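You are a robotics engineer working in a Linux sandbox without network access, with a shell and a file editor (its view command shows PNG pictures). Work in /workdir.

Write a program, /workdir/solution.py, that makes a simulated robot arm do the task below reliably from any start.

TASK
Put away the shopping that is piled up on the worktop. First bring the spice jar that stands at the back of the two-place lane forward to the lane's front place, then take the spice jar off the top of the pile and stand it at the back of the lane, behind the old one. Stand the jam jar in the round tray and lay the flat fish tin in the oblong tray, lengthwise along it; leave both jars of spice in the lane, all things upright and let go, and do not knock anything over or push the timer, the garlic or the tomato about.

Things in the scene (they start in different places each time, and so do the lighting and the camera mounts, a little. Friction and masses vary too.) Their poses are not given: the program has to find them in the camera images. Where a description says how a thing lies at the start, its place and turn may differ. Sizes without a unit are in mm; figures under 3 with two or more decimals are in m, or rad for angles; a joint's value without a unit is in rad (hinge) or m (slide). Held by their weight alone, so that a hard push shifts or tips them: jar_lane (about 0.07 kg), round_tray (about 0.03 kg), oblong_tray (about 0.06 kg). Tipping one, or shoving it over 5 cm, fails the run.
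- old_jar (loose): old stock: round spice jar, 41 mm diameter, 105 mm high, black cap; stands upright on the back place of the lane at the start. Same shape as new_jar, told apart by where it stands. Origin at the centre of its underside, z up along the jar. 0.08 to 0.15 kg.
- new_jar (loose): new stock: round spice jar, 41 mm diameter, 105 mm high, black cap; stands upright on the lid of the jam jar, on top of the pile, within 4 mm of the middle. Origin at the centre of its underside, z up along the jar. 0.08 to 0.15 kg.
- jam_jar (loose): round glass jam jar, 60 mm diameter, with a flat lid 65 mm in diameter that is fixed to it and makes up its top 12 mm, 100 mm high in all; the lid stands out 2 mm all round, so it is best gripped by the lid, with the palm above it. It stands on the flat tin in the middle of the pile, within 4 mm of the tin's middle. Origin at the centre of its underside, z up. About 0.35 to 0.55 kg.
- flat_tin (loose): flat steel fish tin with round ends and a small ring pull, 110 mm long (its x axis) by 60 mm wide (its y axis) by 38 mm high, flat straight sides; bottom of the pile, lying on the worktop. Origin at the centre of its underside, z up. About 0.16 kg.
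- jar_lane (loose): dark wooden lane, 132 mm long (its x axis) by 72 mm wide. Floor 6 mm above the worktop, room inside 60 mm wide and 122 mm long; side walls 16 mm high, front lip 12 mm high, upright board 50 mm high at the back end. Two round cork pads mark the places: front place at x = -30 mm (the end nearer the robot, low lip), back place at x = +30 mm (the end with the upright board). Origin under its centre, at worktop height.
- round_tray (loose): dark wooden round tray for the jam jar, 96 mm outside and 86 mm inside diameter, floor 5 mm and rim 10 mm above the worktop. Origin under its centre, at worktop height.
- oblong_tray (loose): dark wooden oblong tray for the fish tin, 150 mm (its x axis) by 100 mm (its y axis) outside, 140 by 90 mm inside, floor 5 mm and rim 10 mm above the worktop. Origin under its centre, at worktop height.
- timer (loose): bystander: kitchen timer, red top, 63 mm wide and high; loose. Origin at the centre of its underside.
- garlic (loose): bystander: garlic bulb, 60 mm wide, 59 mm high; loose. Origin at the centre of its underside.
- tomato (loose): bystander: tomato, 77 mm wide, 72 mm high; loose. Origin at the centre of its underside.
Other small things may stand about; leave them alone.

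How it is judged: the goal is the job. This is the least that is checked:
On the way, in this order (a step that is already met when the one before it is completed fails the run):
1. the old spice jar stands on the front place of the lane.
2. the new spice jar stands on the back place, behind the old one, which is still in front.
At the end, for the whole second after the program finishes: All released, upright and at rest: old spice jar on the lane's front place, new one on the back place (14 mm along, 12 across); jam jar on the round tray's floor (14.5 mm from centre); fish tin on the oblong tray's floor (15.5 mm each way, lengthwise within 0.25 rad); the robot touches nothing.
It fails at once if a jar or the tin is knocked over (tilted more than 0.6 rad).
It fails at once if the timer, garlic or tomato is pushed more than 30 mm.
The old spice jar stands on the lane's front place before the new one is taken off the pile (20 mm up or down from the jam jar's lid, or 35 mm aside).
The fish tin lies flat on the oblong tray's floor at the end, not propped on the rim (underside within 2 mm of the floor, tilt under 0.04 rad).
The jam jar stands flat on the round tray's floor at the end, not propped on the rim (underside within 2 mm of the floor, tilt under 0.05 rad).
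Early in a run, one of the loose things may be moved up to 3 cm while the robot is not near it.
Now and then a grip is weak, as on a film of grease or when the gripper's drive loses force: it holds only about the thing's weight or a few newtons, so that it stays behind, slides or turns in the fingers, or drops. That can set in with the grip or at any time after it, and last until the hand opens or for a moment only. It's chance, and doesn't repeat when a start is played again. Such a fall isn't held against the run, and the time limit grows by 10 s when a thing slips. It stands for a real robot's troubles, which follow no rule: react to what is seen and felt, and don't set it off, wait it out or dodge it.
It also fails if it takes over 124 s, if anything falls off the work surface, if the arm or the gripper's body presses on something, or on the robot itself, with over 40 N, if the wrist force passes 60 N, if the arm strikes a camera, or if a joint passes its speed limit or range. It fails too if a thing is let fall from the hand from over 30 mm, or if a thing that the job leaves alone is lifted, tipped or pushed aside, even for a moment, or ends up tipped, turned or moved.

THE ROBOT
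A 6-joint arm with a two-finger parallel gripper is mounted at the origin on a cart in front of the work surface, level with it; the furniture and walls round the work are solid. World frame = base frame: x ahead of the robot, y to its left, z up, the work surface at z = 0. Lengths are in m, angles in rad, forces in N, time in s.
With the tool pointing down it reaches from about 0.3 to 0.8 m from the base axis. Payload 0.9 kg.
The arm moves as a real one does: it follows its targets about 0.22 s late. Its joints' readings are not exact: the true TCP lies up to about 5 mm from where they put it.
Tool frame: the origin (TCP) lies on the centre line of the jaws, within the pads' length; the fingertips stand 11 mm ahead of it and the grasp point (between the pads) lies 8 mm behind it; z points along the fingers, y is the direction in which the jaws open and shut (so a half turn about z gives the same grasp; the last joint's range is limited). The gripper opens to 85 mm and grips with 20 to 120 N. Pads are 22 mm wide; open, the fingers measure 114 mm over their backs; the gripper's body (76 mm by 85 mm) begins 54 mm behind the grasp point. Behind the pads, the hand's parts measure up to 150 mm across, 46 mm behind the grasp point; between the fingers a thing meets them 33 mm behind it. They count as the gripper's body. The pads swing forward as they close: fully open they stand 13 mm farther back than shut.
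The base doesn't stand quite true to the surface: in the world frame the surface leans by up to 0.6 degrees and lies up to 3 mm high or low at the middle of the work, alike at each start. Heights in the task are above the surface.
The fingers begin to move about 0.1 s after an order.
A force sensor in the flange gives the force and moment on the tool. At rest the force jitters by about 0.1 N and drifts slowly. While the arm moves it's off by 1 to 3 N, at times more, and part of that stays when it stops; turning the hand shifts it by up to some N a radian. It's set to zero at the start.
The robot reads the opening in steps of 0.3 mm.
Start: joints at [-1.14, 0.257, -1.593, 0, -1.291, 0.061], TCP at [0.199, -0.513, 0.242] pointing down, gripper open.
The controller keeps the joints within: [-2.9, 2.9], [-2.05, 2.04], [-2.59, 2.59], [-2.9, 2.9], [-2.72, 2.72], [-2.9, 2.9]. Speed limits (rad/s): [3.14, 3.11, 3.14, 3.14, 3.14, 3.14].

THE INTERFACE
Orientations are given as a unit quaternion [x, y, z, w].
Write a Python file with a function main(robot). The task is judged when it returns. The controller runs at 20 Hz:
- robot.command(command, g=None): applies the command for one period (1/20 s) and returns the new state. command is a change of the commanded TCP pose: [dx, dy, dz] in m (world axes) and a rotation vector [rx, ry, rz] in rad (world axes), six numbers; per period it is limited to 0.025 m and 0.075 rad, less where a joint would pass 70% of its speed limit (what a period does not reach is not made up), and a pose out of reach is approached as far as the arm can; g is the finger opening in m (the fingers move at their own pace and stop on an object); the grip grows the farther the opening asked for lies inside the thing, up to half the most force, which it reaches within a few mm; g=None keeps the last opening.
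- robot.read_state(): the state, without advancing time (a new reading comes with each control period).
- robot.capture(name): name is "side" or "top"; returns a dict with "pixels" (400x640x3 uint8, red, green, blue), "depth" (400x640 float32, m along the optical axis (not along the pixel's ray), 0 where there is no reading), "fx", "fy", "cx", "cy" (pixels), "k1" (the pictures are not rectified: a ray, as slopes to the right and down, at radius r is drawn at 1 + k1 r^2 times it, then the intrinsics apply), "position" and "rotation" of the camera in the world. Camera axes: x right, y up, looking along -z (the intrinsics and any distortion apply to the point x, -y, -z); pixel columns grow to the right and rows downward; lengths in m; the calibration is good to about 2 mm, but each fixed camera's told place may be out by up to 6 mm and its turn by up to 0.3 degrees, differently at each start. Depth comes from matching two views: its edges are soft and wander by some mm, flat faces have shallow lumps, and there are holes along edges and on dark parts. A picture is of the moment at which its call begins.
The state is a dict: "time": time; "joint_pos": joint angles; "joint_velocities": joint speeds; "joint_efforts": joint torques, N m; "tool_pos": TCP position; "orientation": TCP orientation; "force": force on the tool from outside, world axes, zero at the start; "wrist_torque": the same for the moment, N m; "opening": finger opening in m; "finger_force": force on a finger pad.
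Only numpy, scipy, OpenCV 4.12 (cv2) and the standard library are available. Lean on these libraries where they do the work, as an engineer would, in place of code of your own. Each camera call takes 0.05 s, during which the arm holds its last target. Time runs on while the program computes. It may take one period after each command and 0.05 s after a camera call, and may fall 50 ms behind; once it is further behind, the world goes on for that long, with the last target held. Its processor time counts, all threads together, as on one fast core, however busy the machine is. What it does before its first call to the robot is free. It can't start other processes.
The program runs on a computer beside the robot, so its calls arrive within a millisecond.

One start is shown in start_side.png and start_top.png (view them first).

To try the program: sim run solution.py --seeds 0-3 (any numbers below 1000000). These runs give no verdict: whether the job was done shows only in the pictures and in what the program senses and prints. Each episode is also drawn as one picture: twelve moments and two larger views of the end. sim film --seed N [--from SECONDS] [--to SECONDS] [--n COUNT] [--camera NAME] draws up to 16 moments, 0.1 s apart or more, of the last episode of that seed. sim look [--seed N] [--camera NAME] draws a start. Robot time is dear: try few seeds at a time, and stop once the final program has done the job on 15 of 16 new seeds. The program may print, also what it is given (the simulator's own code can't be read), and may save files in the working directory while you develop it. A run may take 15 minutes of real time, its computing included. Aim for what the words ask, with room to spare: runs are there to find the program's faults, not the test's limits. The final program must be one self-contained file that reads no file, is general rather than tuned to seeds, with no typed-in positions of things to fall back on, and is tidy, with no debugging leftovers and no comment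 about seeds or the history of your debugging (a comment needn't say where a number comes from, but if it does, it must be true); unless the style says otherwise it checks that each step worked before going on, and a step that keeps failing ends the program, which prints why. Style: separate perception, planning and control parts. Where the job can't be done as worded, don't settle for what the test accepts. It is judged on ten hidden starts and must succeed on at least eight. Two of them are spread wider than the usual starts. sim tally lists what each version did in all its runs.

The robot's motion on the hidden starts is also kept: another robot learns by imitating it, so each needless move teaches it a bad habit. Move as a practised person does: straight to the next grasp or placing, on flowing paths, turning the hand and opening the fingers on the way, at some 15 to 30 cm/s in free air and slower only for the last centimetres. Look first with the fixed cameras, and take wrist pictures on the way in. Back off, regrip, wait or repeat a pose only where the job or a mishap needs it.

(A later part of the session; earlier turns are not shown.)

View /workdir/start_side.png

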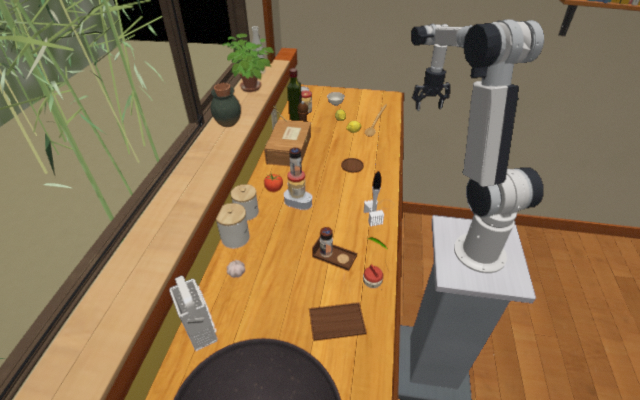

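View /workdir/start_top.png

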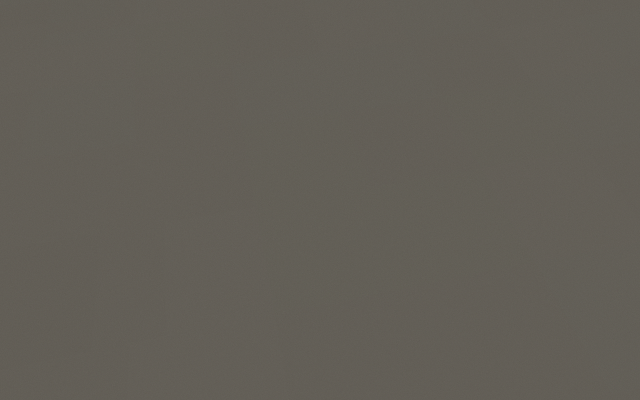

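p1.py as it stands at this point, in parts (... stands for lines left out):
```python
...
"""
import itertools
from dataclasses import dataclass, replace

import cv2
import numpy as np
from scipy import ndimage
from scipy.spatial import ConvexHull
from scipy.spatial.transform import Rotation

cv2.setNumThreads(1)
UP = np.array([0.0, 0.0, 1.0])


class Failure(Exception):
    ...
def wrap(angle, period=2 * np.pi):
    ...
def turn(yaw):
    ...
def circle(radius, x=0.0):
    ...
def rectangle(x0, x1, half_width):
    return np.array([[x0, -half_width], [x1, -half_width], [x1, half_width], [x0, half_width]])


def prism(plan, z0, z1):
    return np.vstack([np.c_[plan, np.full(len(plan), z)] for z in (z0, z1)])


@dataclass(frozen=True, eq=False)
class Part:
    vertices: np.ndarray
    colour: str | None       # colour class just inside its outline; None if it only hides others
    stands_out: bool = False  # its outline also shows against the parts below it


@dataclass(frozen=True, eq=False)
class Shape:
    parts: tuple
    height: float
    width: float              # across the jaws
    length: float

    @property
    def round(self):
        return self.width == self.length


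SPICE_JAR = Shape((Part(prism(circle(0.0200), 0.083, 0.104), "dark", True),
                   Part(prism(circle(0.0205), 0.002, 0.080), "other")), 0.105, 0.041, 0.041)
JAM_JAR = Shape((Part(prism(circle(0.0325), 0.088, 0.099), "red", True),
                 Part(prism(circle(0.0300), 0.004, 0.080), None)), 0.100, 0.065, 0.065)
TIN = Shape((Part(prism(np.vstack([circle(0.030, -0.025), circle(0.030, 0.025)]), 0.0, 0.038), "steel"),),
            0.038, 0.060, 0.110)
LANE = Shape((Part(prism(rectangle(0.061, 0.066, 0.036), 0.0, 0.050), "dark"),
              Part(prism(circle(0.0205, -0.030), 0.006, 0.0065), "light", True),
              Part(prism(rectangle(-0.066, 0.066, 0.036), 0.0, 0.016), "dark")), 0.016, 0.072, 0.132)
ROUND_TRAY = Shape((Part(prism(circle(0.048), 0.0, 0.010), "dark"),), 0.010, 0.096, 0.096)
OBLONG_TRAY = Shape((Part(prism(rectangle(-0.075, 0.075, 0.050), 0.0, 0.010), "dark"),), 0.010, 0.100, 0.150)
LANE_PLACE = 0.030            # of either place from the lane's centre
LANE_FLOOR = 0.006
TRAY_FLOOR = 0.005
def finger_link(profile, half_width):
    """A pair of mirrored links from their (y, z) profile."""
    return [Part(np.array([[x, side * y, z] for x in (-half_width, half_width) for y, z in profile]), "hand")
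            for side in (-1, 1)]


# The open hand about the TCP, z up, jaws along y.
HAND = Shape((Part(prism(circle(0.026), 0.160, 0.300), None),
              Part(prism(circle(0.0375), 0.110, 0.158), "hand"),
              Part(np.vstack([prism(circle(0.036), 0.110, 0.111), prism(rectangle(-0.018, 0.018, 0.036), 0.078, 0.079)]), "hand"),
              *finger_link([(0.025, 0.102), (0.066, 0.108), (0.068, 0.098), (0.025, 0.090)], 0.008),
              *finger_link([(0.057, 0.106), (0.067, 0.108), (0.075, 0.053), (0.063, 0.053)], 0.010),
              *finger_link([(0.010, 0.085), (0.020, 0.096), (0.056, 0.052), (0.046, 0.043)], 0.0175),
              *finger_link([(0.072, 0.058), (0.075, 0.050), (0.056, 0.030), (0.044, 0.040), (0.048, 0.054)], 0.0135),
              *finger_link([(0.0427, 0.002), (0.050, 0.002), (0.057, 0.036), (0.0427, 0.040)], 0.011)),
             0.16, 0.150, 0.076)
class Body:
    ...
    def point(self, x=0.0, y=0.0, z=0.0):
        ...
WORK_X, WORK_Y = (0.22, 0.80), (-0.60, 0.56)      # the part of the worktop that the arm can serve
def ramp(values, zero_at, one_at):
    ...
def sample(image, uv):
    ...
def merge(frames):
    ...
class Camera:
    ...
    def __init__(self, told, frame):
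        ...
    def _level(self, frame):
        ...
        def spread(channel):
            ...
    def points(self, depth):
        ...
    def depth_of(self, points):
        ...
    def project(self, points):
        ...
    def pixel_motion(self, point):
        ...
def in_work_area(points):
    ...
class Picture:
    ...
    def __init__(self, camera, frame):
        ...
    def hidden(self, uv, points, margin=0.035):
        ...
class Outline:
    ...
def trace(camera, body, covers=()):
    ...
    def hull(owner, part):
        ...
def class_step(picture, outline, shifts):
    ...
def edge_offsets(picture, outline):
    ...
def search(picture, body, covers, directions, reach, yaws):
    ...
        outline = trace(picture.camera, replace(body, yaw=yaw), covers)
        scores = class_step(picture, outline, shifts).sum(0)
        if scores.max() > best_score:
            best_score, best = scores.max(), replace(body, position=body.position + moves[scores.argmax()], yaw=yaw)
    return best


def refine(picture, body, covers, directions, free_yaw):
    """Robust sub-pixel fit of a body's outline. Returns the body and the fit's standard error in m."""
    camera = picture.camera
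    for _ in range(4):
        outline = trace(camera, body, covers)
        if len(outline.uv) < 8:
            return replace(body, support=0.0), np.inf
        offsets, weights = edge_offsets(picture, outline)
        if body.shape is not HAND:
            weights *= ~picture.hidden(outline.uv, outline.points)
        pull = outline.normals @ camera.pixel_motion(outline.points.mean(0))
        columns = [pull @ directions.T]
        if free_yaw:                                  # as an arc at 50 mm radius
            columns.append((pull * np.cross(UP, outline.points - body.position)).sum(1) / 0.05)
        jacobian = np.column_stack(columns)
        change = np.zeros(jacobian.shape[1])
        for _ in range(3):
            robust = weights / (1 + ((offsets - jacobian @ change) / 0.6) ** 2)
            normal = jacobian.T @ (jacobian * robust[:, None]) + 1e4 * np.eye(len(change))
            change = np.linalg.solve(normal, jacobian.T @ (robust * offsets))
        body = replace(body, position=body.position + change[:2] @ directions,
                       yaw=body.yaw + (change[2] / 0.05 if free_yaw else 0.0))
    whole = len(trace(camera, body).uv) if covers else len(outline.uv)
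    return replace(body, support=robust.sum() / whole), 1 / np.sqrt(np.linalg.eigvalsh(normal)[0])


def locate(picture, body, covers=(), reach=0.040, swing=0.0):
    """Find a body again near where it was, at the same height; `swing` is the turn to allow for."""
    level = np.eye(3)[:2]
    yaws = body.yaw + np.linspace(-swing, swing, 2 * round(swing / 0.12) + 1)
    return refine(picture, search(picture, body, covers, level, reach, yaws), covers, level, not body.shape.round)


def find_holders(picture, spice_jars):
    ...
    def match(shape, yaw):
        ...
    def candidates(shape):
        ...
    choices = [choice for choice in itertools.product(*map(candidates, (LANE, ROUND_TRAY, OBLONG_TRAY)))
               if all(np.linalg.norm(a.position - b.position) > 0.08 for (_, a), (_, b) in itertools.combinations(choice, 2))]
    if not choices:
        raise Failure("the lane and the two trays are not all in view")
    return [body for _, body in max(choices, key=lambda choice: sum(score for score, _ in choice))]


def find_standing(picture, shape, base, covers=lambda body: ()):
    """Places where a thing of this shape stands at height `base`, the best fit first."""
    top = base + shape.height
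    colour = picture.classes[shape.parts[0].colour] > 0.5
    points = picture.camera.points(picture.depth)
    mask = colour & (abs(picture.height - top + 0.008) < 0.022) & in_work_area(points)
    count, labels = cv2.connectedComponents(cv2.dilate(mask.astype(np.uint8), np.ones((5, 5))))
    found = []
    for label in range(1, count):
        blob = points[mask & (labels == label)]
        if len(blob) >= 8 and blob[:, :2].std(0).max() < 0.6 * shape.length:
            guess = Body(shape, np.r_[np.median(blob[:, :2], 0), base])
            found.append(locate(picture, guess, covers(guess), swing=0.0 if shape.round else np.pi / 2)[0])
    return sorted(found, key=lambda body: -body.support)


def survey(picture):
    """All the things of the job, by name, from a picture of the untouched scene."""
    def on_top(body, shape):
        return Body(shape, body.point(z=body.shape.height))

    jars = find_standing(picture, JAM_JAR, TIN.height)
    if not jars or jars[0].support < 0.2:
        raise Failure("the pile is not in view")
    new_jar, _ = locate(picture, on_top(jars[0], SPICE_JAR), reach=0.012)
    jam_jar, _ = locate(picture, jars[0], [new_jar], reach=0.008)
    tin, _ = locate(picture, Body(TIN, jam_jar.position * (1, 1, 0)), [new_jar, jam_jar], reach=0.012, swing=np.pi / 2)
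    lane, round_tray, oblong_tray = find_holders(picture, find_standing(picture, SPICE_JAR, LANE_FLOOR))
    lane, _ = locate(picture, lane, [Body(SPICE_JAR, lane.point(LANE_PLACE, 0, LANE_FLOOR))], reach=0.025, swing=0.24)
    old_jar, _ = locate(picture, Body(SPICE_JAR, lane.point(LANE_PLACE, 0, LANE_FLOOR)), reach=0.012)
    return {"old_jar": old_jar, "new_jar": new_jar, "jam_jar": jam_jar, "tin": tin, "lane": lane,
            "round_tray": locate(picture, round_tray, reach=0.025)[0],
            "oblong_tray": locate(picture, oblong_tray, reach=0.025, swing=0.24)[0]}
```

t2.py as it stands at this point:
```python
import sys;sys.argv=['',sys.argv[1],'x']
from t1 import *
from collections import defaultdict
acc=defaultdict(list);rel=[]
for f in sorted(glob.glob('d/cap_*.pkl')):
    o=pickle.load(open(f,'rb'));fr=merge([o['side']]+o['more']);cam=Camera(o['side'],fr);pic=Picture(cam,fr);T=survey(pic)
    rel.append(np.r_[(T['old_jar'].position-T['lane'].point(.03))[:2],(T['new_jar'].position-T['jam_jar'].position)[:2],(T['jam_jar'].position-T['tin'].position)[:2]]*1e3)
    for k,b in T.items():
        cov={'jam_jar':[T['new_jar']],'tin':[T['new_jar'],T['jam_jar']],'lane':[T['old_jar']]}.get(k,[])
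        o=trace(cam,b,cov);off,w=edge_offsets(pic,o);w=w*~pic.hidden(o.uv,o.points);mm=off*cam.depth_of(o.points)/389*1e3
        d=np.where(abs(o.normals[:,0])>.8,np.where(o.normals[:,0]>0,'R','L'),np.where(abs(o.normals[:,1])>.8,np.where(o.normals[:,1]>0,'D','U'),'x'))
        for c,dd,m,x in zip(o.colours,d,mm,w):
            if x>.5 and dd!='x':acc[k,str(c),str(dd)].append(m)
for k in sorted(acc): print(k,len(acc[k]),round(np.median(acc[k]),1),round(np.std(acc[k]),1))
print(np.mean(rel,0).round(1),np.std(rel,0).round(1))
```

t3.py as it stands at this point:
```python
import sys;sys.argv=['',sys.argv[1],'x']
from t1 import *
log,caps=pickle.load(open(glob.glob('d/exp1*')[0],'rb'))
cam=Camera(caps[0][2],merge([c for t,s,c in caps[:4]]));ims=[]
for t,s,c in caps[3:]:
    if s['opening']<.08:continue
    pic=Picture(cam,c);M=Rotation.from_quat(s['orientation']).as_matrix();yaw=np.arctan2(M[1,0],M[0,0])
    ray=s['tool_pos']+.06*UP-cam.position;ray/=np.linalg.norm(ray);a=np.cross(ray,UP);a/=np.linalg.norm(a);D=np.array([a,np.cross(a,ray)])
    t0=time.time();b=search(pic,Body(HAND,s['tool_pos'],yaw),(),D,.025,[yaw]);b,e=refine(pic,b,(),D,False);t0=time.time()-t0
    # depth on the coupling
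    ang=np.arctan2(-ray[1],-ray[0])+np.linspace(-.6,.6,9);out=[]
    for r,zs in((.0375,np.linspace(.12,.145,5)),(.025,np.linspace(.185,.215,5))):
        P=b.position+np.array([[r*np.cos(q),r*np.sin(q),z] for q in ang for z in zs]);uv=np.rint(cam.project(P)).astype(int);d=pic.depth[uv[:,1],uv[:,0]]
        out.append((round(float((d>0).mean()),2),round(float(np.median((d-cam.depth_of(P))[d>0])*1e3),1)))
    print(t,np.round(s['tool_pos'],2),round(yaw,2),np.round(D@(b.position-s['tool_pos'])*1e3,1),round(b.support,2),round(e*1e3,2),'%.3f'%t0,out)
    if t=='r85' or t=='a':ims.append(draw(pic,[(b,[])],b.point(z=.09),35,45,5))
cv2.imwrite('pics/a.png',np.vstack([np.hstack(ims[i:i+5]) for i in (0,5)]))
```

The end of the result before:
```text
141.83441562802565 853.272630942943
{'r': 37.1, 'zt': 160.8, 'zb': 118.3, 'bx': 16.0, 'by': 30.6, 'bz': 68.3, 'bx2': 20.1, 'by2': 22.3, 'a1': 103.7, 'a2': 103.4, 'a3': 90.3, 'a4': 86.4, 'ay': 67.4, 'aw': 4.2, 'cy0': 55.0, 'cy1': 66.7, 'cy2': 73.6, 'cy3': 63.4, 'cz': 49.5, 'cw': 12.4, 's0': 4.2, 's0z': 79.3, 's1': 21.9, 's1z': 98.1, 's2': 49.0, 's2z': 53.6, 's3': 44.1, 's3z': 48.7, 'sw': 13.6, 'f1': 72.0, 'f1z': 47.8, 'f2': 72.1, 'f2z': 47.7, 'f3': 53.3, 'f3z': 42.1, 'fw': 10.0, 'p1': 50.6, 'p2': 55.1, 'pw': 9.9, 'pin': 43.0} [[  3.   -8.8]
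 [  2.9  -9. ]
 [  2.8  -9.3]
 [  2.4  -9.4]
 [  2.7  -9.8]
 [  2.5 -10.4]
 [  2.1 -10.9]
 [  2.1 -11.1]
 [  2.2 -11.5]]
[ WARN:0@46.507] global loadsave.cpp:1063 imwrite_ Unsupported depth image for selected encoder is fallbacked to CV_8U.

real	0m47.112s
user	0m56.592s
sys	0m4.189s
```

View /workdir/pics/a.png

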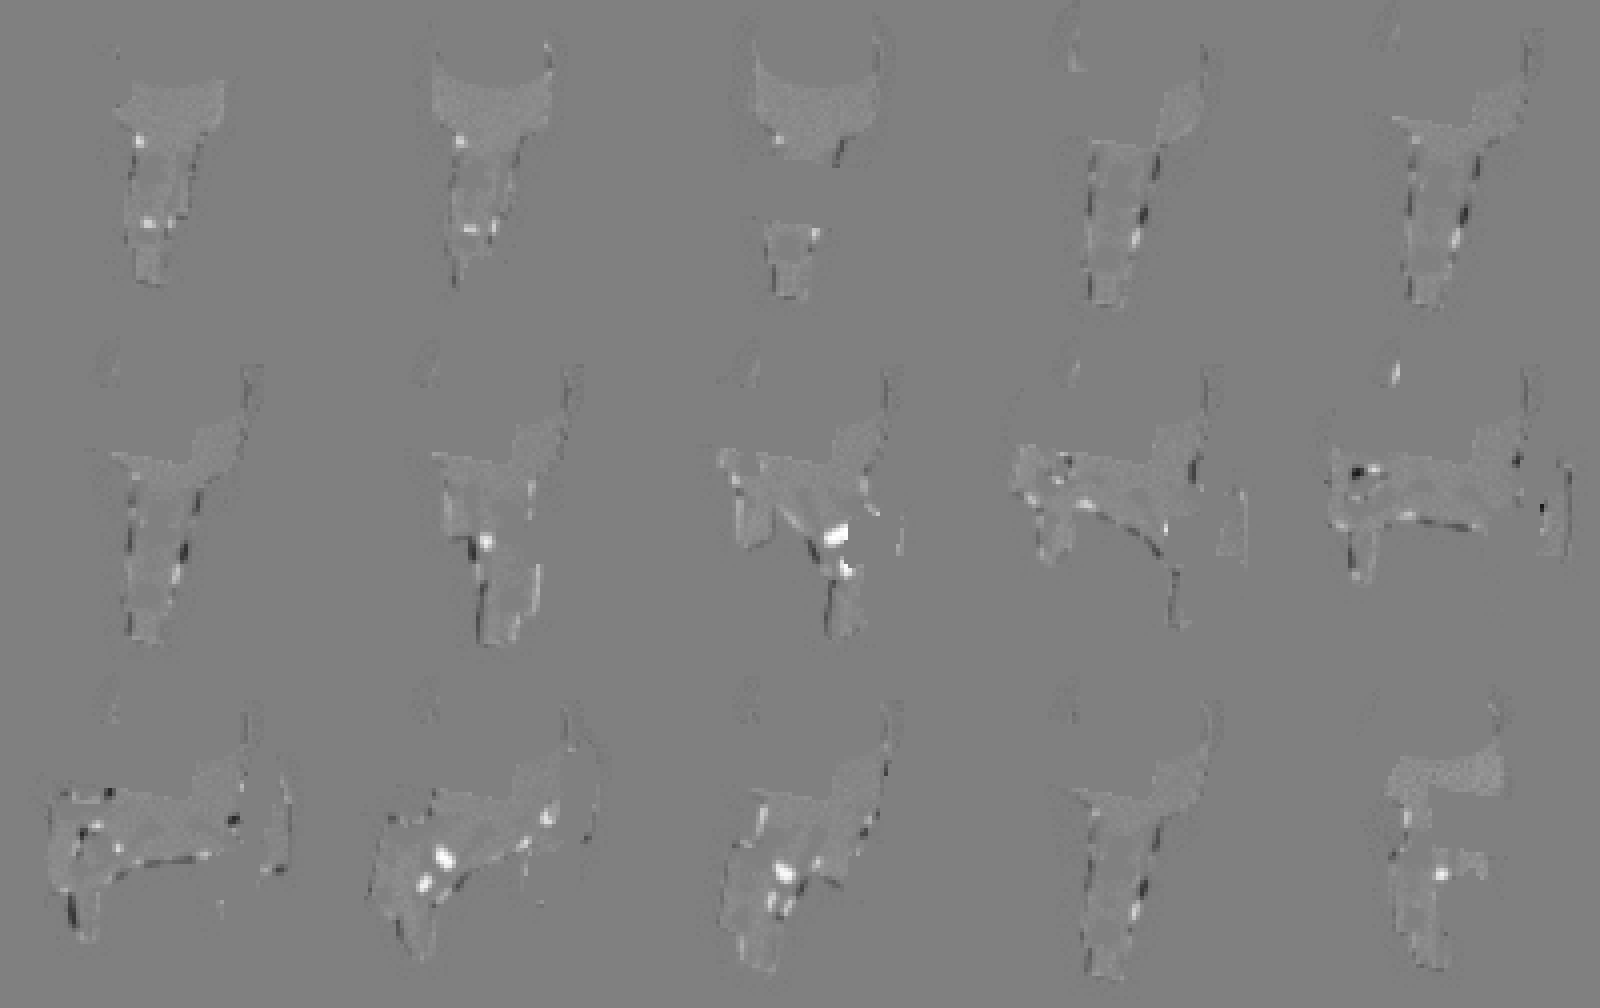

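```bash
cd /workdir; python3 - <<'E'
s=open('p1.py').read()
s=s.replace("from scipy.spatial import ConvexHull\n","from scipy.spatial import ConvexHull\n")
s=s.replace("circle(0.0200), 0.083, 0.104","circle(0.0198), 0.0815, 0.102").replace("circle(0.0205), 0.002, 0.080","circle(0.0205), 0.002, 0.078")
s=s.replace("0.088, 0.099","0.087, 0.098").replace("circle(0.0205, -0.030)","circle(0.0195, -0.030)").replace("0.036), 0.0, 0.016)","0.036), 0.0, 0.014)")
a=s.index("HAND = Shape(");b=s.index("@dataclass(frozen=True, eq=False)\nclass Body")
s=s[:a]+'''HAND = Shape((Part(prism(circle(0.026), 0.162, 0.300), None),
              Part(prism(circle(0.0372), 0.118, 0.1605), "hand"),
              Part(np.vstack([prism(rectangle(-0.020, 0.020, 0.018), 0.118, 0.119),
                              prism(rectangle(-0.0165, 0.0165, 0.031), 0.068, 0.100)]), "hand"),
              *finger_link([(0.025, 0.1037), (0.0674, 0.1034), (0.0694, 0.090), (0.025, 0.086)], 0.0045),
              *finger_link([(0.055, 0.1014), (0.0667, 0.1034), (0.0736, 0.0495), (0.0634, 0.0495)], 0.0125),
              *finger_link([(0.004, 0.079), (0.022, 0.098), (0.049, 0.0536), (0.044, 0.0487)], 0.014),
              *finger_link([(0.072, 0.048), (0.053, 0.042), (0.044, 0.040), (0.048, 0.054)], 0.010),
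              *finger_link([(0.0427, 0.002), (0.0506, 0.002), (0.055, 0.036), (0.0427, 0.040)], 0.0105)),
             0.16, 0.150, 0.076)
COUPLING_RADIUS, COUPLING_HEIGHTS = 0.0372, (0.125, 0.150)


'''+s[b:]
a=s.index("def refine(");b=s.index("def locate(")
s=s[:a]+'''def refine(picture, body, covers, directions):
    """Robust sub-pixel fit of a body's outline: a shift along two directions and, unless round or the hand, a turn."""
    camera = picture.camera
    outline = trace(camera, body, covers)
    if len(outline.uv) < 8:
        return replace(body, support=0.0)
    is_hand = body.shape is HAND
    visible = True if is_hand else ~picture.hidden(outline.uv, outline.points)
    pull = outline.normals @ camera.pixel_motion(outline.points.mean(0))
    arms = outline.points - body.position
    lever = 0.05                                      # turns are solved for as arcs at this radius
    turning = (pull * np.cross(UP, arms)).sum(1) / lever * (not is_hand and not body.shape.round)
    jacobian = np.c_[pull @ directions.T, turning]
    total = np.zeros(3)
    for _ in range(5):
        outline.uv = camera.project(arms @ turn(total[2] / lever).T + body.position + total[:2] @ directions)
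        offsets, weights = edge_offsets(picture, outline)
        change = np.zeros(3)
        for _ in range(2):
            robust = visible * weights / (1 + ((offsets - jacobian @ change) / 0.7) ** 2)
            change = np.linalg.solve(jacobian.T @ (jacobian * robust[:, None]) + 2e4 * np.eye(3), jacobian.T @ (robust * offsets))
        total += change
    whole = len(trace(camera, body).uv) if covers else len(outline.uv)
    return Body(body.shape, body.position + total[:2] @ directions, body.yaw + total[2] / lever, robust.sum() / whole)


'''+s[b:]
s=s.replace("covers, level, not body.shape.round)","covers, level)")
s=s.replace("new_jar, _ =","new_jar =").replace("jam_jar, _ =","jam_jar =").replace("tin, _ =","tin =").replace("lane, _ =","lane =").replace("old_jar, _ =","old_jar =")
s=s.replace("reach=0.025)[0]","reach=0.025)").replace("swing=0.24)[0]","swing=0.24)").replace("np.pi / 2)[0])","np.pi / 2))")
s=s.replace("def find_standing(picture, shape, base, covers=lambda body: ()):","def find_standing(picture, shape, base):").replace("guess, covers(guess), swing","guess, swing")
s+='''

class HandEye:
    """Maps the worktop frame to the arm's own coordinates, learnt from sightings of the hand.

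    A linear Gaussian model of: the camera's error in place and turn, its depth scale, the worktop's height
    and lean, the arm's error (an offset that varies linearly over the worktop) and a bias of the hand's depth.
    """
    PRIOR = np.r_[[0.004] * 3, [0.003] * 3, 0.005, 0.002, [0.006] * 2, [0.0018] * 3, [0.004] * 9, 0.002]

    def __init__(self, camera):
        self.camera = camera
        self.information, self.evidence = np.diag(self.PRIOR ** -2.0), np.zeros(len(self.PRIOR))
        for x, y in itertools.product((-0.15, 0.15), (-0.3, 0.3)):
            point = camera.middle + (x, y, 0)
            row = self._basis(point)[2]
            row[7:10], row[10:] = (-1, -x, -y), 0
            self._learn(row, -self._as_told(point)[2], 0.0015)

    def _as_told(self, point):
        return point + self.camera.told_height * UP - np.cross(self.camera.tilt, point - self.camera.middle)

    def _basis(self, point):
        sight = point - self.camera.position
        return np.c_[np.eye(3), np.cross(np.eye(3), sight).T, sight, np.zeros((3, 3)),
                     np.eye(3), np.kron(np.eye(3), point - self.camera.middle), np.zeros(3)]

    def _learn(self, row, value, sigma):
        self.information += np.outer(row, row) / sigma ** 2
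        self.evidence += row * value / sigma ** 2
        self.errors = np.linalg.solve(self.information, self.evidence)

    def to_arm(self, point):
        return self._as_told(point) + self._basis(point) @ self.errors

    def to_worktop(self, point):
        return 2 * point - self.to_arm(point)

    def sight_hand(self, picture, tcp, yaw):
        """Fit the open hand's outline and the depth of its coupling, and learn from where they are."""
        camera = self.camera
        expected = Body(HAND, self.to_worktop(tcp), yaw)
        ray = expected.point(z=0.08) - camera.position
        ray /= np.linalg.norm(ray)
        across = np.linalg.svd(ray[None])[2][1:]
        hand = refine(picture, search(picture, expected, (), across, 0.022, [yaw]), (), across)
        if hand.support < 0.3:
            return
        basis, miss = self._basis(hand.position), tcp - self._as_told(hand.position)
        for direction in across:
            self._learn(direction @ basis, direction @ miss, 0.001)
        facing = np.arctan2(-ray[1], -ray[0]) + np.linspace(-0.6, 0.6, 9)
        skin = hand.position + [(COUPLING_RADIUS * np.cos(a), COUPLING_RADIUS * np.sin(a), z)
                                for a in facing for z in np.linspace(*COUPLING_HEIGHTS, 5)]
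        depth = cv2.remap(picture.depth, camera.project(skin)[None].astype(np.float32), None, cv2.INTER_NEAREST)[0]
        farther = ((depth - camera.depth_of(skin)) / (ray @ camera.axes[:, 2]))[depth > 0]
        if len(farther) > 20 and abs(np.median(farther)) < 0.02:
            row = ray @ basis
            row[-1] = 1
            self._learn(row, ray @ miss - np.median(farther) + HAND_DEPTH_BIAS, 0.005)


HAND_DEPTH_BIAS = 0.0


class Scene:
    """What is known about the worktop: the things of the job, the clutter, and the hand-eye map."""

    def __init__(self, frames):
        still = merge(frames)
        self.camera = Camera(frames[0], still)
        self.first_picture = Picture(self.camera, still)
        self.things = survey(self.first_picture)
        self.hand_eye = HandEye(self.camera)
        self.clutter = self._find_clutter(self.first_picture)

    def _find_clutter(self, picture):
        """The highest point per square centimetre of everything on the worktop that is not part of the job."""
        points = self.camera.points(picture.depth)[(picture.height > 0.022) & (picture.height < 0.40)]
        points = points[(points[:, 0] > WORK_X[0] + 0.03) & (points[:, 0] < 1.0) & (abs(points[:, 1]) < 0.75)]
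        for body in self.things.values():
            points = points[~self._belongs_to(body, points)]
        points = points[np.argsort(-points[:, 2])]
        return points[np.unique(np.floor(points[:, :2] / 0.01) @ (1000, 1), return_index=True)[1]].astype(float)

    def _belongs_to(self, body, points):
        """Which points lie on a body, or on the smear that its soft depth edges leave behind it."""
        vertices = np.vstack([part.vertices for part in body.shape.parts]) @ turn(body.yaw).T + body.position
        sides = ConvexHull(self.camera.project(vertices)).equations
        within = (self.camera.project(points) @ sides[:, :2].T + sides[:, 2]).max(1) < 4
        return within & (self.camera.depth_of(points) > self.camera.depth_of(vertices).min() - 0.02)

    def obstacles(self, without=None):
        """Points on the clutter and on the tops of the job's things."""
        tops = [part.vertices @ turn(body.yaw).T + body.position
                for name, body in self.things.items() if name != without for part in body.shape.parts]
        return np.vstack([self.clutter, *tops])

    def track(self, picture, name):
        """Look for a thing about where it was. Returns whether it was seen."""
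        old = self.things[name]
        covers = [body for body in self.things.values()
                  if body.position[2] > old.position[2] + 0.003 and np.linalg.norm((body.position - old.position)[:2]) < 0.045]
        new = locate(picture, old, covers, swing=0.0 if old.shape.round else 0.24)
        moved = np.linalg.norm(new.position - old.position) > 0.006
        if new.support < (0.22 if moved else 0.15):
            return False
        if moved or new.support > 0.75 * old.support:
            self.things[name] = new
        return True


# ======================================================================================
# PLANNING: poses are (x, y, z, yaw) of the TCP, the tool pointing straight down
# ======================================================================================

PERIOD = 0.05
CRUISE = 0.27                 # m/s
TURN_ARM = 0.22               # m of path that a radian of turn counts for
SIDE_MARGIN, TOP_MARGIN = 0.035, 0.032
FULL_OPENING = 0.085
FINGERTIP = 0.011             # below the TCP


def hand_room(obstacles, pose, opening):
    """The gap between the obstacles and the hand coming straight down to a pose."""
    local = (obstacles - pose[:3]) @ turn(pose[3])
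    boxes = ((0.013, opening / 2 + 0.015, -FINGERTIP), (0.020, opening / 4 + 0.054, 0.035), (0.040, 0.043, 0.060))
    return min(np.linalg.norm(np.maximum(np.c_[abs(local[:, :2]) - (dx, dy), low - local[:, 2]], 0), axis=1).min()
               for dx, dy, low in boxes)


def choose_yaw(obstacles, position, yaws, preferred, opening):
    """The yaw nearest the preferred one that the wrist can reach and that leaves the hand room."""
    near = obstacles[np.linalg.norm(obstacles[:, :2] - position[:2], axis=1) < 0.16]
    near = np.vstack([near, position + 1.0])
    bearing = np.arctan2(position[1], position[0])
    return max((yaw for yaw in yaws if abs(yaw - bearing) < 2.6),
               key=lambda yaw: min(hand_room(near, np.r_[position, yaw], opening), 0.025) - 0.01 * abs(yaw - preferred))


def plan_route(obstacles, start, goal, lift, drop, load=(0.0, 0.0)):
    """Waypoints up, over the obstacles on the straight line, and down; `load` is (radius, reach below the TCP).

    A fifth column runs from 0 to 1 along the crossing: the share of a later change of goal that applies there.
    """
    shares = np.linspace(0, 1, 21)
    line = start + shares[:, None] * (goal - start)
    distance = np.linalg.norm(line[:, None, :2] - obstacles[:, :2], axis=2) - SIDE_MARGIN
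    heights = np.zeros(len(shares))
    for radius, below in (load, (0.057, FINGERTIP), (0.075, -0.035)):
        heights = np.maximum(heights, np.where(distance < radius, obstacles[:, 2], 0).max(1) + below + TOP_MARGIN)
    heights[0], heights[-1] = max(heights[0], start[2] + lift), max(heights[-1], goal[2] + drop)
    corners = np.sort(ConvexHull(np.r_[np.c_[shares, heights], [(0, -1), (1, -1)]]).vertices)[:-2]
    line[:, 2] = heights
    return np.vstack([np.r_[start, 0], np.c_[line, shares][corners], np.r_[goal, 1]])


def time_route(route, first_speed, last_speed, creep=0.0):
    """One sample of a route per period, with its corners rounded; the last `creep` metres go at `last_speed`."""
    run = np.r_[0, np.linalg.norm(np.diff(route[:, :4], axis=0) * (1, 1, 1, TURN_ARM), axis=1).cumsum() + 1e-9]
    along = np.linspace(0, run[-1], 400)
    speed = np.minimum(CRUISE, np.minimum(first_speed + 5 * along, last_speed + 3.5 * np.maximum(run[-1] - creep - along, 0)))
    times = np.r_[0, (np.diff(along) / speed[1:]).cumsum()]
    ticks = np.interp(np.arange(-4, times[-1] / PERIOD + 5) * PERIOD, times, along)
    samples = np.column_stack([np.interp(ticks, run, column) for column in route.T])
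    return ndimage.convolve1d(samples, np.array([1, 2, 3, 3, 3, 2, 1]) / 15, axis=0, mode="nearest")[1:-1]


# ======================================================================================
# CONTROL
# ======================================================================================

class Arm:
    """Follows timed paths and works the gripper, keeping track of the pose last commanded."""

    def __init__(self, robot):
        self.robot = robot
        self.state = robot.read_state()
        self.target = self.pose()
        self.target_rotation = Rotation.from_quat(self.state["orientation"])
        self.opening = FULL_OPENING
        self.lifts = [self.state["force"][2]] * 10

    def pose(self):
        x_axis = Rotation.from_quat(self.state["orientation"]).as_matrix()[:, 0]
        return np.r_[self.state["tool_pos"], np.arctan2(x_axis[1], x_axis[0])]

    def capture(self):
        """A frame of the side camera and the pose at that moment."""
        self.state = self.robot.read_state()
        return self.robot.capture("side"), self.pose()

    def step(self, pose=None):
        """One control period towards a pose, or holding the last one."""
        pose = self.target if pose is None else pose
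        move = pose[:3] - self.target[:3]
        move *= min(1, 0.024 / (np.linalg.norm(move) + 1e-9))
        spin = (Rotation.from_euler("xz", (np.pi, pose[3])) * self.target_rotation.inv()).as_rotvec()
        spin *= min(1, 0.073 / (np.linalg.norm(spin) + 1e-9))
        self.state = self.robot.command(np.r_[move, spin], self.opening)
        self.target = np.r_[self.target[:3] + move, pose[3]]
        self.target_rotation = Rotation.from_rotvec(spin) * self.target_rotation
        self.lifts = self.lifts[1:] + [self.state["force"][2]]

    def wait(self, done, seconds):
        for _ in range(round(seconds / PERIOD)):
            if done():
                return True
            self.step()
        return done()

    def push(self):
        """The rise in upward force on the tool over the last moments."""
        return self.lifts[-1] - np.median(self.lifts[:-3])

    def follow(self, path, goal=None, stop=lambda: None, chores=()):
        """Run along a path, bending it to wherever `goal()` has moved, doing one of the chores each period.

        Ends early with the value of `stop()` if that gives one.
        """
        chores = iter(chores)
        planned = goal() if goal else None
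        bend, index, owed = np.zeros(4), 0.0, 0.0
        while True:
            wanted = goal() - planned if goal else bend
            pending = np.linalg.norm((wanted - bend) * (1, 1, 1, 0.05))
            if index >= len(path) - 1 and pending < 0.0005:
                return None
            bend = bend + (wanted - bend) * min(0.4, 0.005 / (pending + 1e-9))
            catch_up = min(owed, 0.25)
            closing_in = pending > 0.006 and path[int(index), 4] > 0.9
            index, owed = min(index + (0.3 if closing_in else 1 + catch_up), len(path) - 1), owed - catch_up
            here = np.array([np.interp(index, np.arange(len(path)), column) for column in path.T])
            before = self.state["time"]
            next(chores, None)
            self.step(here[:4] + here[4] * bend)
            owed = min(owed + max(0.0, (self.state["time"] - before) / PERIOD - 1), 1.0)
            if reason := stop():
                return reason

    def halt(self):
        """Take back the lead that the commanded pose has on the arm."""
        here = self.pose()
        self.step(np.r_[here[:3], self.target[3]])

    def grip(self, width):
        """Close on a thing; returns whether something of its width is held."""
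        self.opening = width - 0.014
        self.wait(lambda: self.state["finger_force"] > 35 or self.state["opening"] < width - 0.010, 1.0)
        self.step()
        return self.holds(width)

    def holds(self, width):
        return -0.008 < self.state["opening"] - width < 0.006

    def release(self, width):
        self.opening = min(FULL_OPENING, width + 0.022)
        self.wait(lambda: self.state["opening"] > width + 0.006, 1.0)


# ======================================================================================
# JOB
# ======================================================================================

@dataclass(frozen=True)
class Transfer:
    thing: str
    holder: str
    place: tuple              # of the thing's underside, in the holder's frame
    tolerance: tuple          # along and across the holder
    depth: float              # of the TCP below the thing's top when gripping


TRANSFERS = (Transfer("old_jar", "lane", (-LANE_PLACE, 0, LANE_FLOOR), (0.010, 0.010), 0.016),
             Transfer("new_jar", "lane", (LANE_PLACE, 0, LANE_FLOOR), (0.010, 0.010), 0.016),
             Transfer("jam_jar", "round_tray", (0, 0, TRAY_FLOOR), (0.010, 0.010), 0.016),
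             Transfer("tin", "oblong_tray", (0, 0, TRAY_FLOOR), (0.012, 0.012), 0.018))


class Job:
    def __init__(self, robot):
        self.arm = Arm(robot)
        self.scene = Scene([self.arm.capture()[0] for _ in range(3)])
        self.things, self.hand_eye = self.scene.things, self.scene.hand_eye
        pose = self.arm.pose()
        self.hand_eye.sight_hand(self.scene.first_picture, pose[:3], pose[3])
        self.arm.step()

    def in_arm(self, pose):
        return np.r_[self.hand_eye.to_arm(pose[:3]), pose[3:]]

    def here(self):
        return np.r_[self.hand_eye.to_worktop(self.arm.target[:3]), self.arm.target[3]]

    def path(self, route, *speeds):
        route = np.array([self.in_arm(waypoint) for waypoint in route])
        route[0, :4] = self.arm.target
        return time_route(route, *speeds)

    def watch(self, names, while_):
        """Chores for a move: a picture now and then, to follow the named things and to sight the open hand."""
        while while_():
            frame, pose = self.arm.capture()
            picture, hand_open = Picture(self.scene.camera, frame), self.arm.state["opening"] > FULL_OPENING - 0.001
            if hand_open:
                self.hand_eye.sight_hand(picture, pose[:3], pose[3])
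            yield
            for name in names:
                self.scene.track(picture, name)
                yield
            yield from range(7 - len(names))

    def hand_yaws(self, body, spread):
        """Yaws of the hand for gripping across a body, give or take `spread`."""
        if body.shape.round and spread is None:
            return self.arm.target[3] + np.arange(-8, 9) * np.pi / 16
        return (body.yaw + np.pi * np.arange(-2, 3)[:, None] + np.linspace(-spread, spread, 5)).ravel()

    def pick(self, transfer, previous):
        arm, name = self.arm, transfer.thing
        body = self.things[name]
        shape, hang = body.shape, body.shape.height - transfer.depth
        opening = min(FULL_OPENING, shape.width + 0.026)
        others = self.scene.obstacles(without=name)
        if shape is SPICE_JAR:
            lane = self.things["lane"]
            preferred = arm.target[3] + wrap(lane.yaw - arm.target[3], np.pi)
            yaws = preferred + np.linspace(-1, 1, 9) * (0.3 if name == "old_jar" else np.pi / 2)
        else:
            preferred, yaws = arm.target[3], self.hand_yaws(body, None if shape.round else 0.0)
        yaw = choose_yaw(others, body.point(z=hang), yaws, preferred, opening)

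        def goal():
            now = self.things[name]
            return np.r_[now.point(z=hang), yaw + (0 if shape.round else wrap(now.yaw - body.yaw, np.pi))]

        def far():
            return np.linalg.norm(self.here()[:3] - goal()[:3]) > transfer.depth + 0.035

        def chores():
            yield from range(5 if previous else 0)
            arm.opening = FULL_OPENING
            yield from range(5 if previous else 2)
            yield from self.watch([name, transfer.holder] + previous, far)
            arm.opening = opening

        route = plan_route(self.scene.obstacles(), self.here(), goal(), 0.0, transfer.depth + 0.06)
        arm.follow(self.path(route, 0.12, 0.05), lambda: self.in_arm(goal()), chores=chores())
        arm.wait(lambda: np.linalg.norm(arm.pose()[:3] - arm.target[:3]) < 0.004, 0.6)
        return arm.grip(shape.width)

    def place(self, transfer):
        arm, name = self.arm, transfer.thing
        body, holder = self.things[name], self.things[transfer.holder]
        shape, hang = body.shape, body.shape.height - transfer.depth
        others = self.scene.obstacles(without=name)
        spot = np.add(transfer.place, (0, 0, hang))
        yaws = self.hand_yaws(holder, None if holder.shape.round else 0.3 if shape.round else 0.0)
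        preferred = arm.target[3] + (0 if holder.shape.round else wrap(holder.yaw - arm.target[3], np.pi))
        yaw = choose_yaw(others, holder.point(*spot), yaws, preferred, shape.width + 0.022)

        def goal():
            now = self.things[transfer.holder]
            return np.r_[now.point(*spot), yaw + (0 if holder.shape.round else wrap(now.yaw - holder.yaw, np.pi))]

        def far():
            return np.linalg.norm(self.here()[:3] - goal()[:3]) > 0.08

        def stop():
            if not arm.holds(shape.width):
                return "lost"
            offset = arm.pose()[:3] - self.hand_eye.to_arm(goal()[:3])
            if np.linalg.norm(offset[:2]) < 0.012 and arm.push() > (3.0 if offset[2] < 0.010 else 6.0):
                return "landed"

        start = self.here()
        if name == "old_jar":
            route = np.array([np.r_[start, 0], np.r_[start + (0, 0, 0.04, 0), 0], np.r_[goal() + (0, 0, 0.04, 0), 1], np.r_[goal(), 1]])
        else:
            route = plan_route(others, start, goal(), 0.05, 0.05, (shape.length / 2, hang))
        route[-1, 2] -= 0.010
        chores = itertools.chain(range(8), self.watch([transfer.holder], far))
        outcome = arm.follow(self.path(route, 0.06, 0.02, 0.013), lambda: self.in_arm(goal()), stop, chores)
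        arm.halt()
        if outcome != "landed":
            raise Failure(f"{name}: {outcome}")
        arm.release(shape.width)
        self.things[name] = Body(shape, self.here()[:3] * (1, 1, 0) + transfer.place[2] * UP, arm.target[3])

    def run(self):
        previous = []
        for transfer in TRANSFERS:
            if not self.pick(transfer, previous):
                raise Failure(f"no grip on {transfer.thing}")
            self.place(transfer)
            previous = [transfer.thing]
        start = self.here()
        self.arm.follow(self.path(np.array([np.r_[start, 0], np.r_[start + (0, 0, 0.16, 0), 1]]), 0.12, 0.15))


def main(robot):
    try:
        Job(robot).run()
    except Failure as failure:
        print("Stopped:", failure)
'''
open('solution.py','w').write(s)
E
cat > devtail.py <<'E'

import pickle as _pk, time as _tm
_main=main
class _Rec:
    def __init__(s,r): s.r=r;s.log=[];s.caps=[];s.ev=[];s.st=r.read_state()
    def read_state(s): s.st=s.r.read_state();return s.st
    def command(s,c,g=None): s.st=s.r.command(c,g);s.log.append((np.array(c),g,s.st));return s.st
    def capture(s,n): c=s.r.capture(n);s.caps.append((s.st,c));return c
def main(robot):
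    rec=_Rec(robot);J=[]
    def ev(*a): rec.ev.append(('%.2f'%rec.st['time'],)+a)
    def say(*a): print('%.2f'%rec.st['time'],*a)
    mm=lambda v:np.round(np.array(v)*1e3,1).tolist()
    i0=Job.__init__
    def init(s,r): J.append(s);i0(s,r)
    Job.__init__=init
    t0=Scene.track
    def track(s,p,n):
        o=s.things[n];r=t0(s,p,n);b=s.things[n];ev('track',n,r,mm(b.position-o.position),round(float(b.support),2))
        if np.linalg.norm(b.position-o.position)>.005: say('MOVED',n,mm(b.position-o.position),round(float(b.support),2))
        return r
    Scene.track=track
    l0=HandEye._learn
    def learn(s,row,v,sig):
        if hasattr(s,'errors'): ev('learn',sig,mm(v-row@s.errors))
        l0(s,row,v,sig)
    HandEye._learn=learn
    g0=Arm.grip
    def grip(s,w):
        r=g0(s,w);say('grip',r,mm(s.state['opening']),round(s.state['finger_force']),'F',np.round(s.state['force'],1),'err',mm(s.pose()[:3]-s.target[:3]));return r
    Arm.grip=grip
    r0=Arm.release
    def rel(s,w):
        p=J[0].hand_eye.to_worktop(s.pose()[:3]);rec.rel.append(p);say('release at',mm(p),'Fz',np.round(s.lifts[-5:],1));return r0(s,w)
    rec.rel=[];Arm.release=rel
    try: _main(rec)
    finally:
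        if J and hasattr(J[0],'scene'):
            j=J[0];pic=Picture(j.scene.camera,rec.capture('side'));out=[]
            for t in TRANSFERS:
                b=locate(pic,j.things[t.thing],swing=0 if t.thing!='tin' else .24);h=j.things[t.holder]
                out.append('%s %s s%.2f'%(t.thing,mm((b.position-h.point(*t.place))@turn(h.yaw))[:2],b.support)+(' yaw %.2f'%wrap(b.yaw-h.yaw,np.pi) if t.thing=='tin' else ''))
            say('END',' | '.join(out));print('scale %.4f z0 %.1f bias %.1f'%(j.hand_eye.errors[6],1e3*j.hand_eye.errors[7],1e3*j.hand_eye.errors[-1]))
        f='d/run_%.4f.pkl'%rec.caps[0][1]['position'][0];print(f);_pk.dump((rec.log,rec.caps,rec.ev),open(f,'wb'))
E
cat > go.sh <<'E'
cat solution.py devtail.py > dev.py; sim run dev.py --seeds $1
E
sed -i 's/b,e=refine(pic,b,(),D,False)/b=refine(pic,b,(),D);e=0/' t3.py
export OMP_NUM_THREADS=1; python3 t3.py solution; python3 t2.py solution | tail -1
cat > t5.py <<'E'
from solution import *
import glob,pickle,time
ims=[]
for f in sorted(glob.glob('d/cap_*.pkl')):
    o=pickle.load(open(f,'rb'));t=time.time();S=Scene([o['side']]+o['more'][:2]);t=time.time()-t;T=S.things;r=[]
    for n,p,y,op in [('old_jar',T['old_jar'].point(z=.089),T['lane'].yaw,.067),('old_jar',T['lane'].point(-.03,0,.095),T['lane'].yaw,.063),('new_jar',T['new_jar'].point(z=.089),0,.067),('tin',T['tin'].point(z=.02),T['tin'].yaw,.085),('tin',T['oblong_tray'].point(z=.025),T['oblong_tray'].yaw,.082),('jam_jar',T['round_tray'].point(z=.09),0,.085)]:
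        r.append(round(1e3*hand_room(S.obstacles(n) if n=='old_jar' else S.clutter,np.r_[p,y],op)))
    tt=[]
    for n in T: t0=time.time();S.track(S.first_picture,n);tt.append(round((time.time()-t0)*1e3))
    print(f,round(t,2),len(S.clutter),r,tt)
    H=np.zeros((150,80));c=S.clutter;H[((c[:,1]+.75)*100).astype(int),((1-c[:,0])*100).astype(int)]=c[:,2]
    im=cv2.resize(cv2.applyColorMap(np.clip(H/.3*255,0,255).astype(np.uint8),cv2.COLORMAP_TURBO),None,fx=3,fy=3,interpolation=0)
    for b in T.values():cv2.circle(im,(int((1-b.position[0])*300),int((b.position[1]+.75)*300)),int(b.shape.width*150),(255,255,255))
    ims.append(im)
cv2.imwrite('pics/a.png',np.vstack([np.hstack(ims[:8]),np.hstack(ims[8:16])]))
E
python3 t5.py
```

View /workdir/pics/a.png

```text
bg [ 0.2  -0.51  0.24] -1.2 [1.1 8.5] 0.65 0.0 0.025 [(1.0, 8.5), (0.67, 15.0)]
mov [ 0.21 -0.51  0.25] -1.17 [1.4 8.7] 0.66 0.0 0.024 [(1.0, 18.0), (0.78, 11.9)]
mov [ 0.28 -0.45  0.27] -0.99 [1.8 8.4] 0.69 0.0 0.020 [(0.98, 8.2), (0.8, 9.7)]
mov [ 0.36 -0.39  0.31] -0.76 [2.3 9.1] 0.74 0.0 0.022 [(0.8, 13.4), (0.69, 10.1)]
mov [ 0.41 -0.35  0.33] -0.62 [2.5 9.4] 0.71 0.0 0.031 [(0.89, 8.9), (0.82, 7.2)]
mov [ 0.42 -0.35  0.33] -0.6 [2.6 9.2] 0.73 0.0 0.023 [(0.96, 6.3), (0.84, 10.7)]
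a [ 0.42 -0.35  0.33] -0.6 [2.6 9.3] 0.73 0.0 0.023 [(0.89, 9.0), (0.93, 9.7)]
mov [ 0.43 -0.34  0.33] -0.57 [ 2.4 10. ] 0.73 0.0 0.023 [(0.91, 8.3), (0.89, 11.2)]
mov [ 0.46 -0.25  0.33] -0.41 [2.4 9.9] 0.73 0.0 0.017 [(0.96, 5.1), (0.89, 8.4)]
mov [ 0.51 -0.15  0.33] -0.19 [2.7 9.7] 0.73 0.0 0.017 [(0.96, 8.4), (0.89, 7.0)]
mov [ 0.54 -0.07  0.33] -0.03 [3.1 9.4] 0.71 0.0 0.018 [(0.96, 9.6), (0.93, 8.9)]
mov [ 0.55 -0.05  0.33] -0.0 [3.1 9.7] 0.65 0.0 0.032 [(0.98, 5.3), (0.96, 6.8)]
a [ 0.55 -0.05  0.33] -0.0 [3.1 9.8] 0.66 0.0 0.029 [(0.91, 4.5), (0.98, 7.9)]
mov [ 0.54 -0.03  0.33] -0.0 [2.3 9.6] 0.66 0.0 0.028 [(0.89, 6.6), (0.93, 8.4)]
mov [0.51 0.05 0.33] -0.0 [2.4 9.4] 0.72 0.0 0.025 [(0.89, 5.6), (0.87, 4.6)]
mov [0.46 0.15 0.33] 0.0 [1.9 9.6] 0.68 0.0 0.028 [(0.84, 5.4), (0.98, 5.9)]
mov [0.43 0.23 0.33] 0.0 [1.  9.8] 0.73 0.0 0.028 [(0.84, 5.8), (1.0, 5.1)]
mov [0.42 0.25 0.33] -0.0 [0.7 9.7] 0.73 0.0 0.024 [(0.91, 3.8), (0.98, 5.0)]
a [0.42 0.25 0.33] -0.0 [0.8 9.6] 0.72 0.0 0.021 [(0.87, 5.2), (1.0, 4.9)]
r85 [0.42 0.25 0.33] 0.0 [0.8 9.6] 0.73 0.0 0.024 [(0.96, 4.1), (1.0, 6.2)]
r85 [0.42 0.25 0.33] 0.38 [0.3 9.6] 0.65 0.0 0.028 [(0.96, 5.0), (1.0, 4.1)]
r85 [0.42 0.25 0.33] 0.77 [0.7 9.6] 0.67 0.0 0.029 [(0.96, 5.4), (1.0, 5.1)]
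r85 [0.42 0.25 0.33] 1.17 [0.9 9.1] 0.63 0.0 0.030 [(1.0, 5.2), (1.0, 4.4)]
r85 [0.42 0.25 0.33] 1.56 [0.9 9.5] 0.6 0.0 0.031 [(1.0, 5.3), (1.0, 4.5)]
r85 [0.42 0.25 0.33] 1.95 [0.8 9.5] 0.58 0.0 0.030 [(1.0, 6.1), (1.0, 5.7)]
r85 [0.42 0.25 0.33] 2.34 [0.8 9.6] 0.65 0.0 0.030 [(1.0, 4.3), (1.0, 5.2)]
r85 [0.42 0.25 0.33] 2.74 [0.7 9.4] 0.6 0.0 0.028 [(1.0, 3.7), (1.0, 6.6)]
r85 [0.42 0.25 0.33] 3.13 [0.6 9.5] 0.71 0.0 0.029 [(0.89, 5.3), (1.0, 3.8)]
a [0.65 0.15 0.33] 0.0 [ 3.  10.3] 0.61 0.0 0.026 [(0.91, 5.4), (0.84, 4.3)]
[ 0.8  0.9 -0.3 -0.6 -0.1  0.4] [2.3 1.8 1.5 1.5 1.6 2.2]
d/cap_0.3709.pkl 1.58 3626 [38, 74, 195, 79, 62, 137] [9, 8, 8, 20, 33, 8, 34]
d/cap_0.3722.pkl 1.25 3632 [39, 74, 84, 2, 150, 118] [7, 12, 11, 32, 31, 7, 16]
d/cap_0.3748.pkl 1.19 3447 [38, 74, 198, 87, 69, 41] [9, 8, 8, 19, 33, 11, 22]
d/cap_0.3771.pkl 1.23 3629 [38, 74, 200, 121, 96, 73] [12, 7, 7, 23, 51, 8, 17]
d/cap_0.3841.pkl 1.38 3570 [39, 74, 181, 49, 37, 73] [12, 11, 10, 23, 43, 11, 39]
d/cap_0.3873.pkl 1.27 3489 [15, 57, 165, 67, 74, 102] [9, 6, 6, 15, 44, 5, 10]
d/cap_0.3926.pkl 1.11 3650 [37, 37, 175, 6, 87, 76] [7, 8, 10, 22, 29, 8, 15]
d/cap_0.3971.pkl 1.2 3493 [36, 44, 163, 97, 148, 48] [10, 8, 7, 15, 62, 8, 16]
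d/cap_0.3972.pkl 1.03 3591 [39, 74, 121, 34, 28, 137] [7, 9, 10, 24, 28, 5, 11]
d/cap_0.3991.pkl 1.01 3516 [39, 74, 129, 16, 0, 134] [7, 7, 6, 16, 22, 8, 33]
d/cap_0.4024.pkl 1.03 3436 [40, 74, 181, 57, 39, 86] [8, 6, 10, 19, 30, 5, 31]
d/cap_0.4040.pkl 1.33 3396 [39, 74, 181, 82, 145, 62] [12, 10, 11, 22, 51, 13, 27]
d/cap_1799215196958.pkl 1.16 3542 [38, 74, 183, 104, 127, 153] [10, 11, 13, 28, 38, 7, 15]
d/cap_1799215197467.pkl 1.34 3761 [38, 74, 179, 56, 71, 105] [9, 12, 10, 37, 41, 7, 17]
d/cap_1799215197468.pkl 1.06 3639 [38, 74, 176, 91, 76, 79] [11, 8, 8, 19, 45, 7, 25]
d/cap_1799215197723.pkl 1.25 3496 [36, 74, 144, 73, 96, 77] [7, 6, 6, 14, 33, 10, 14]
```

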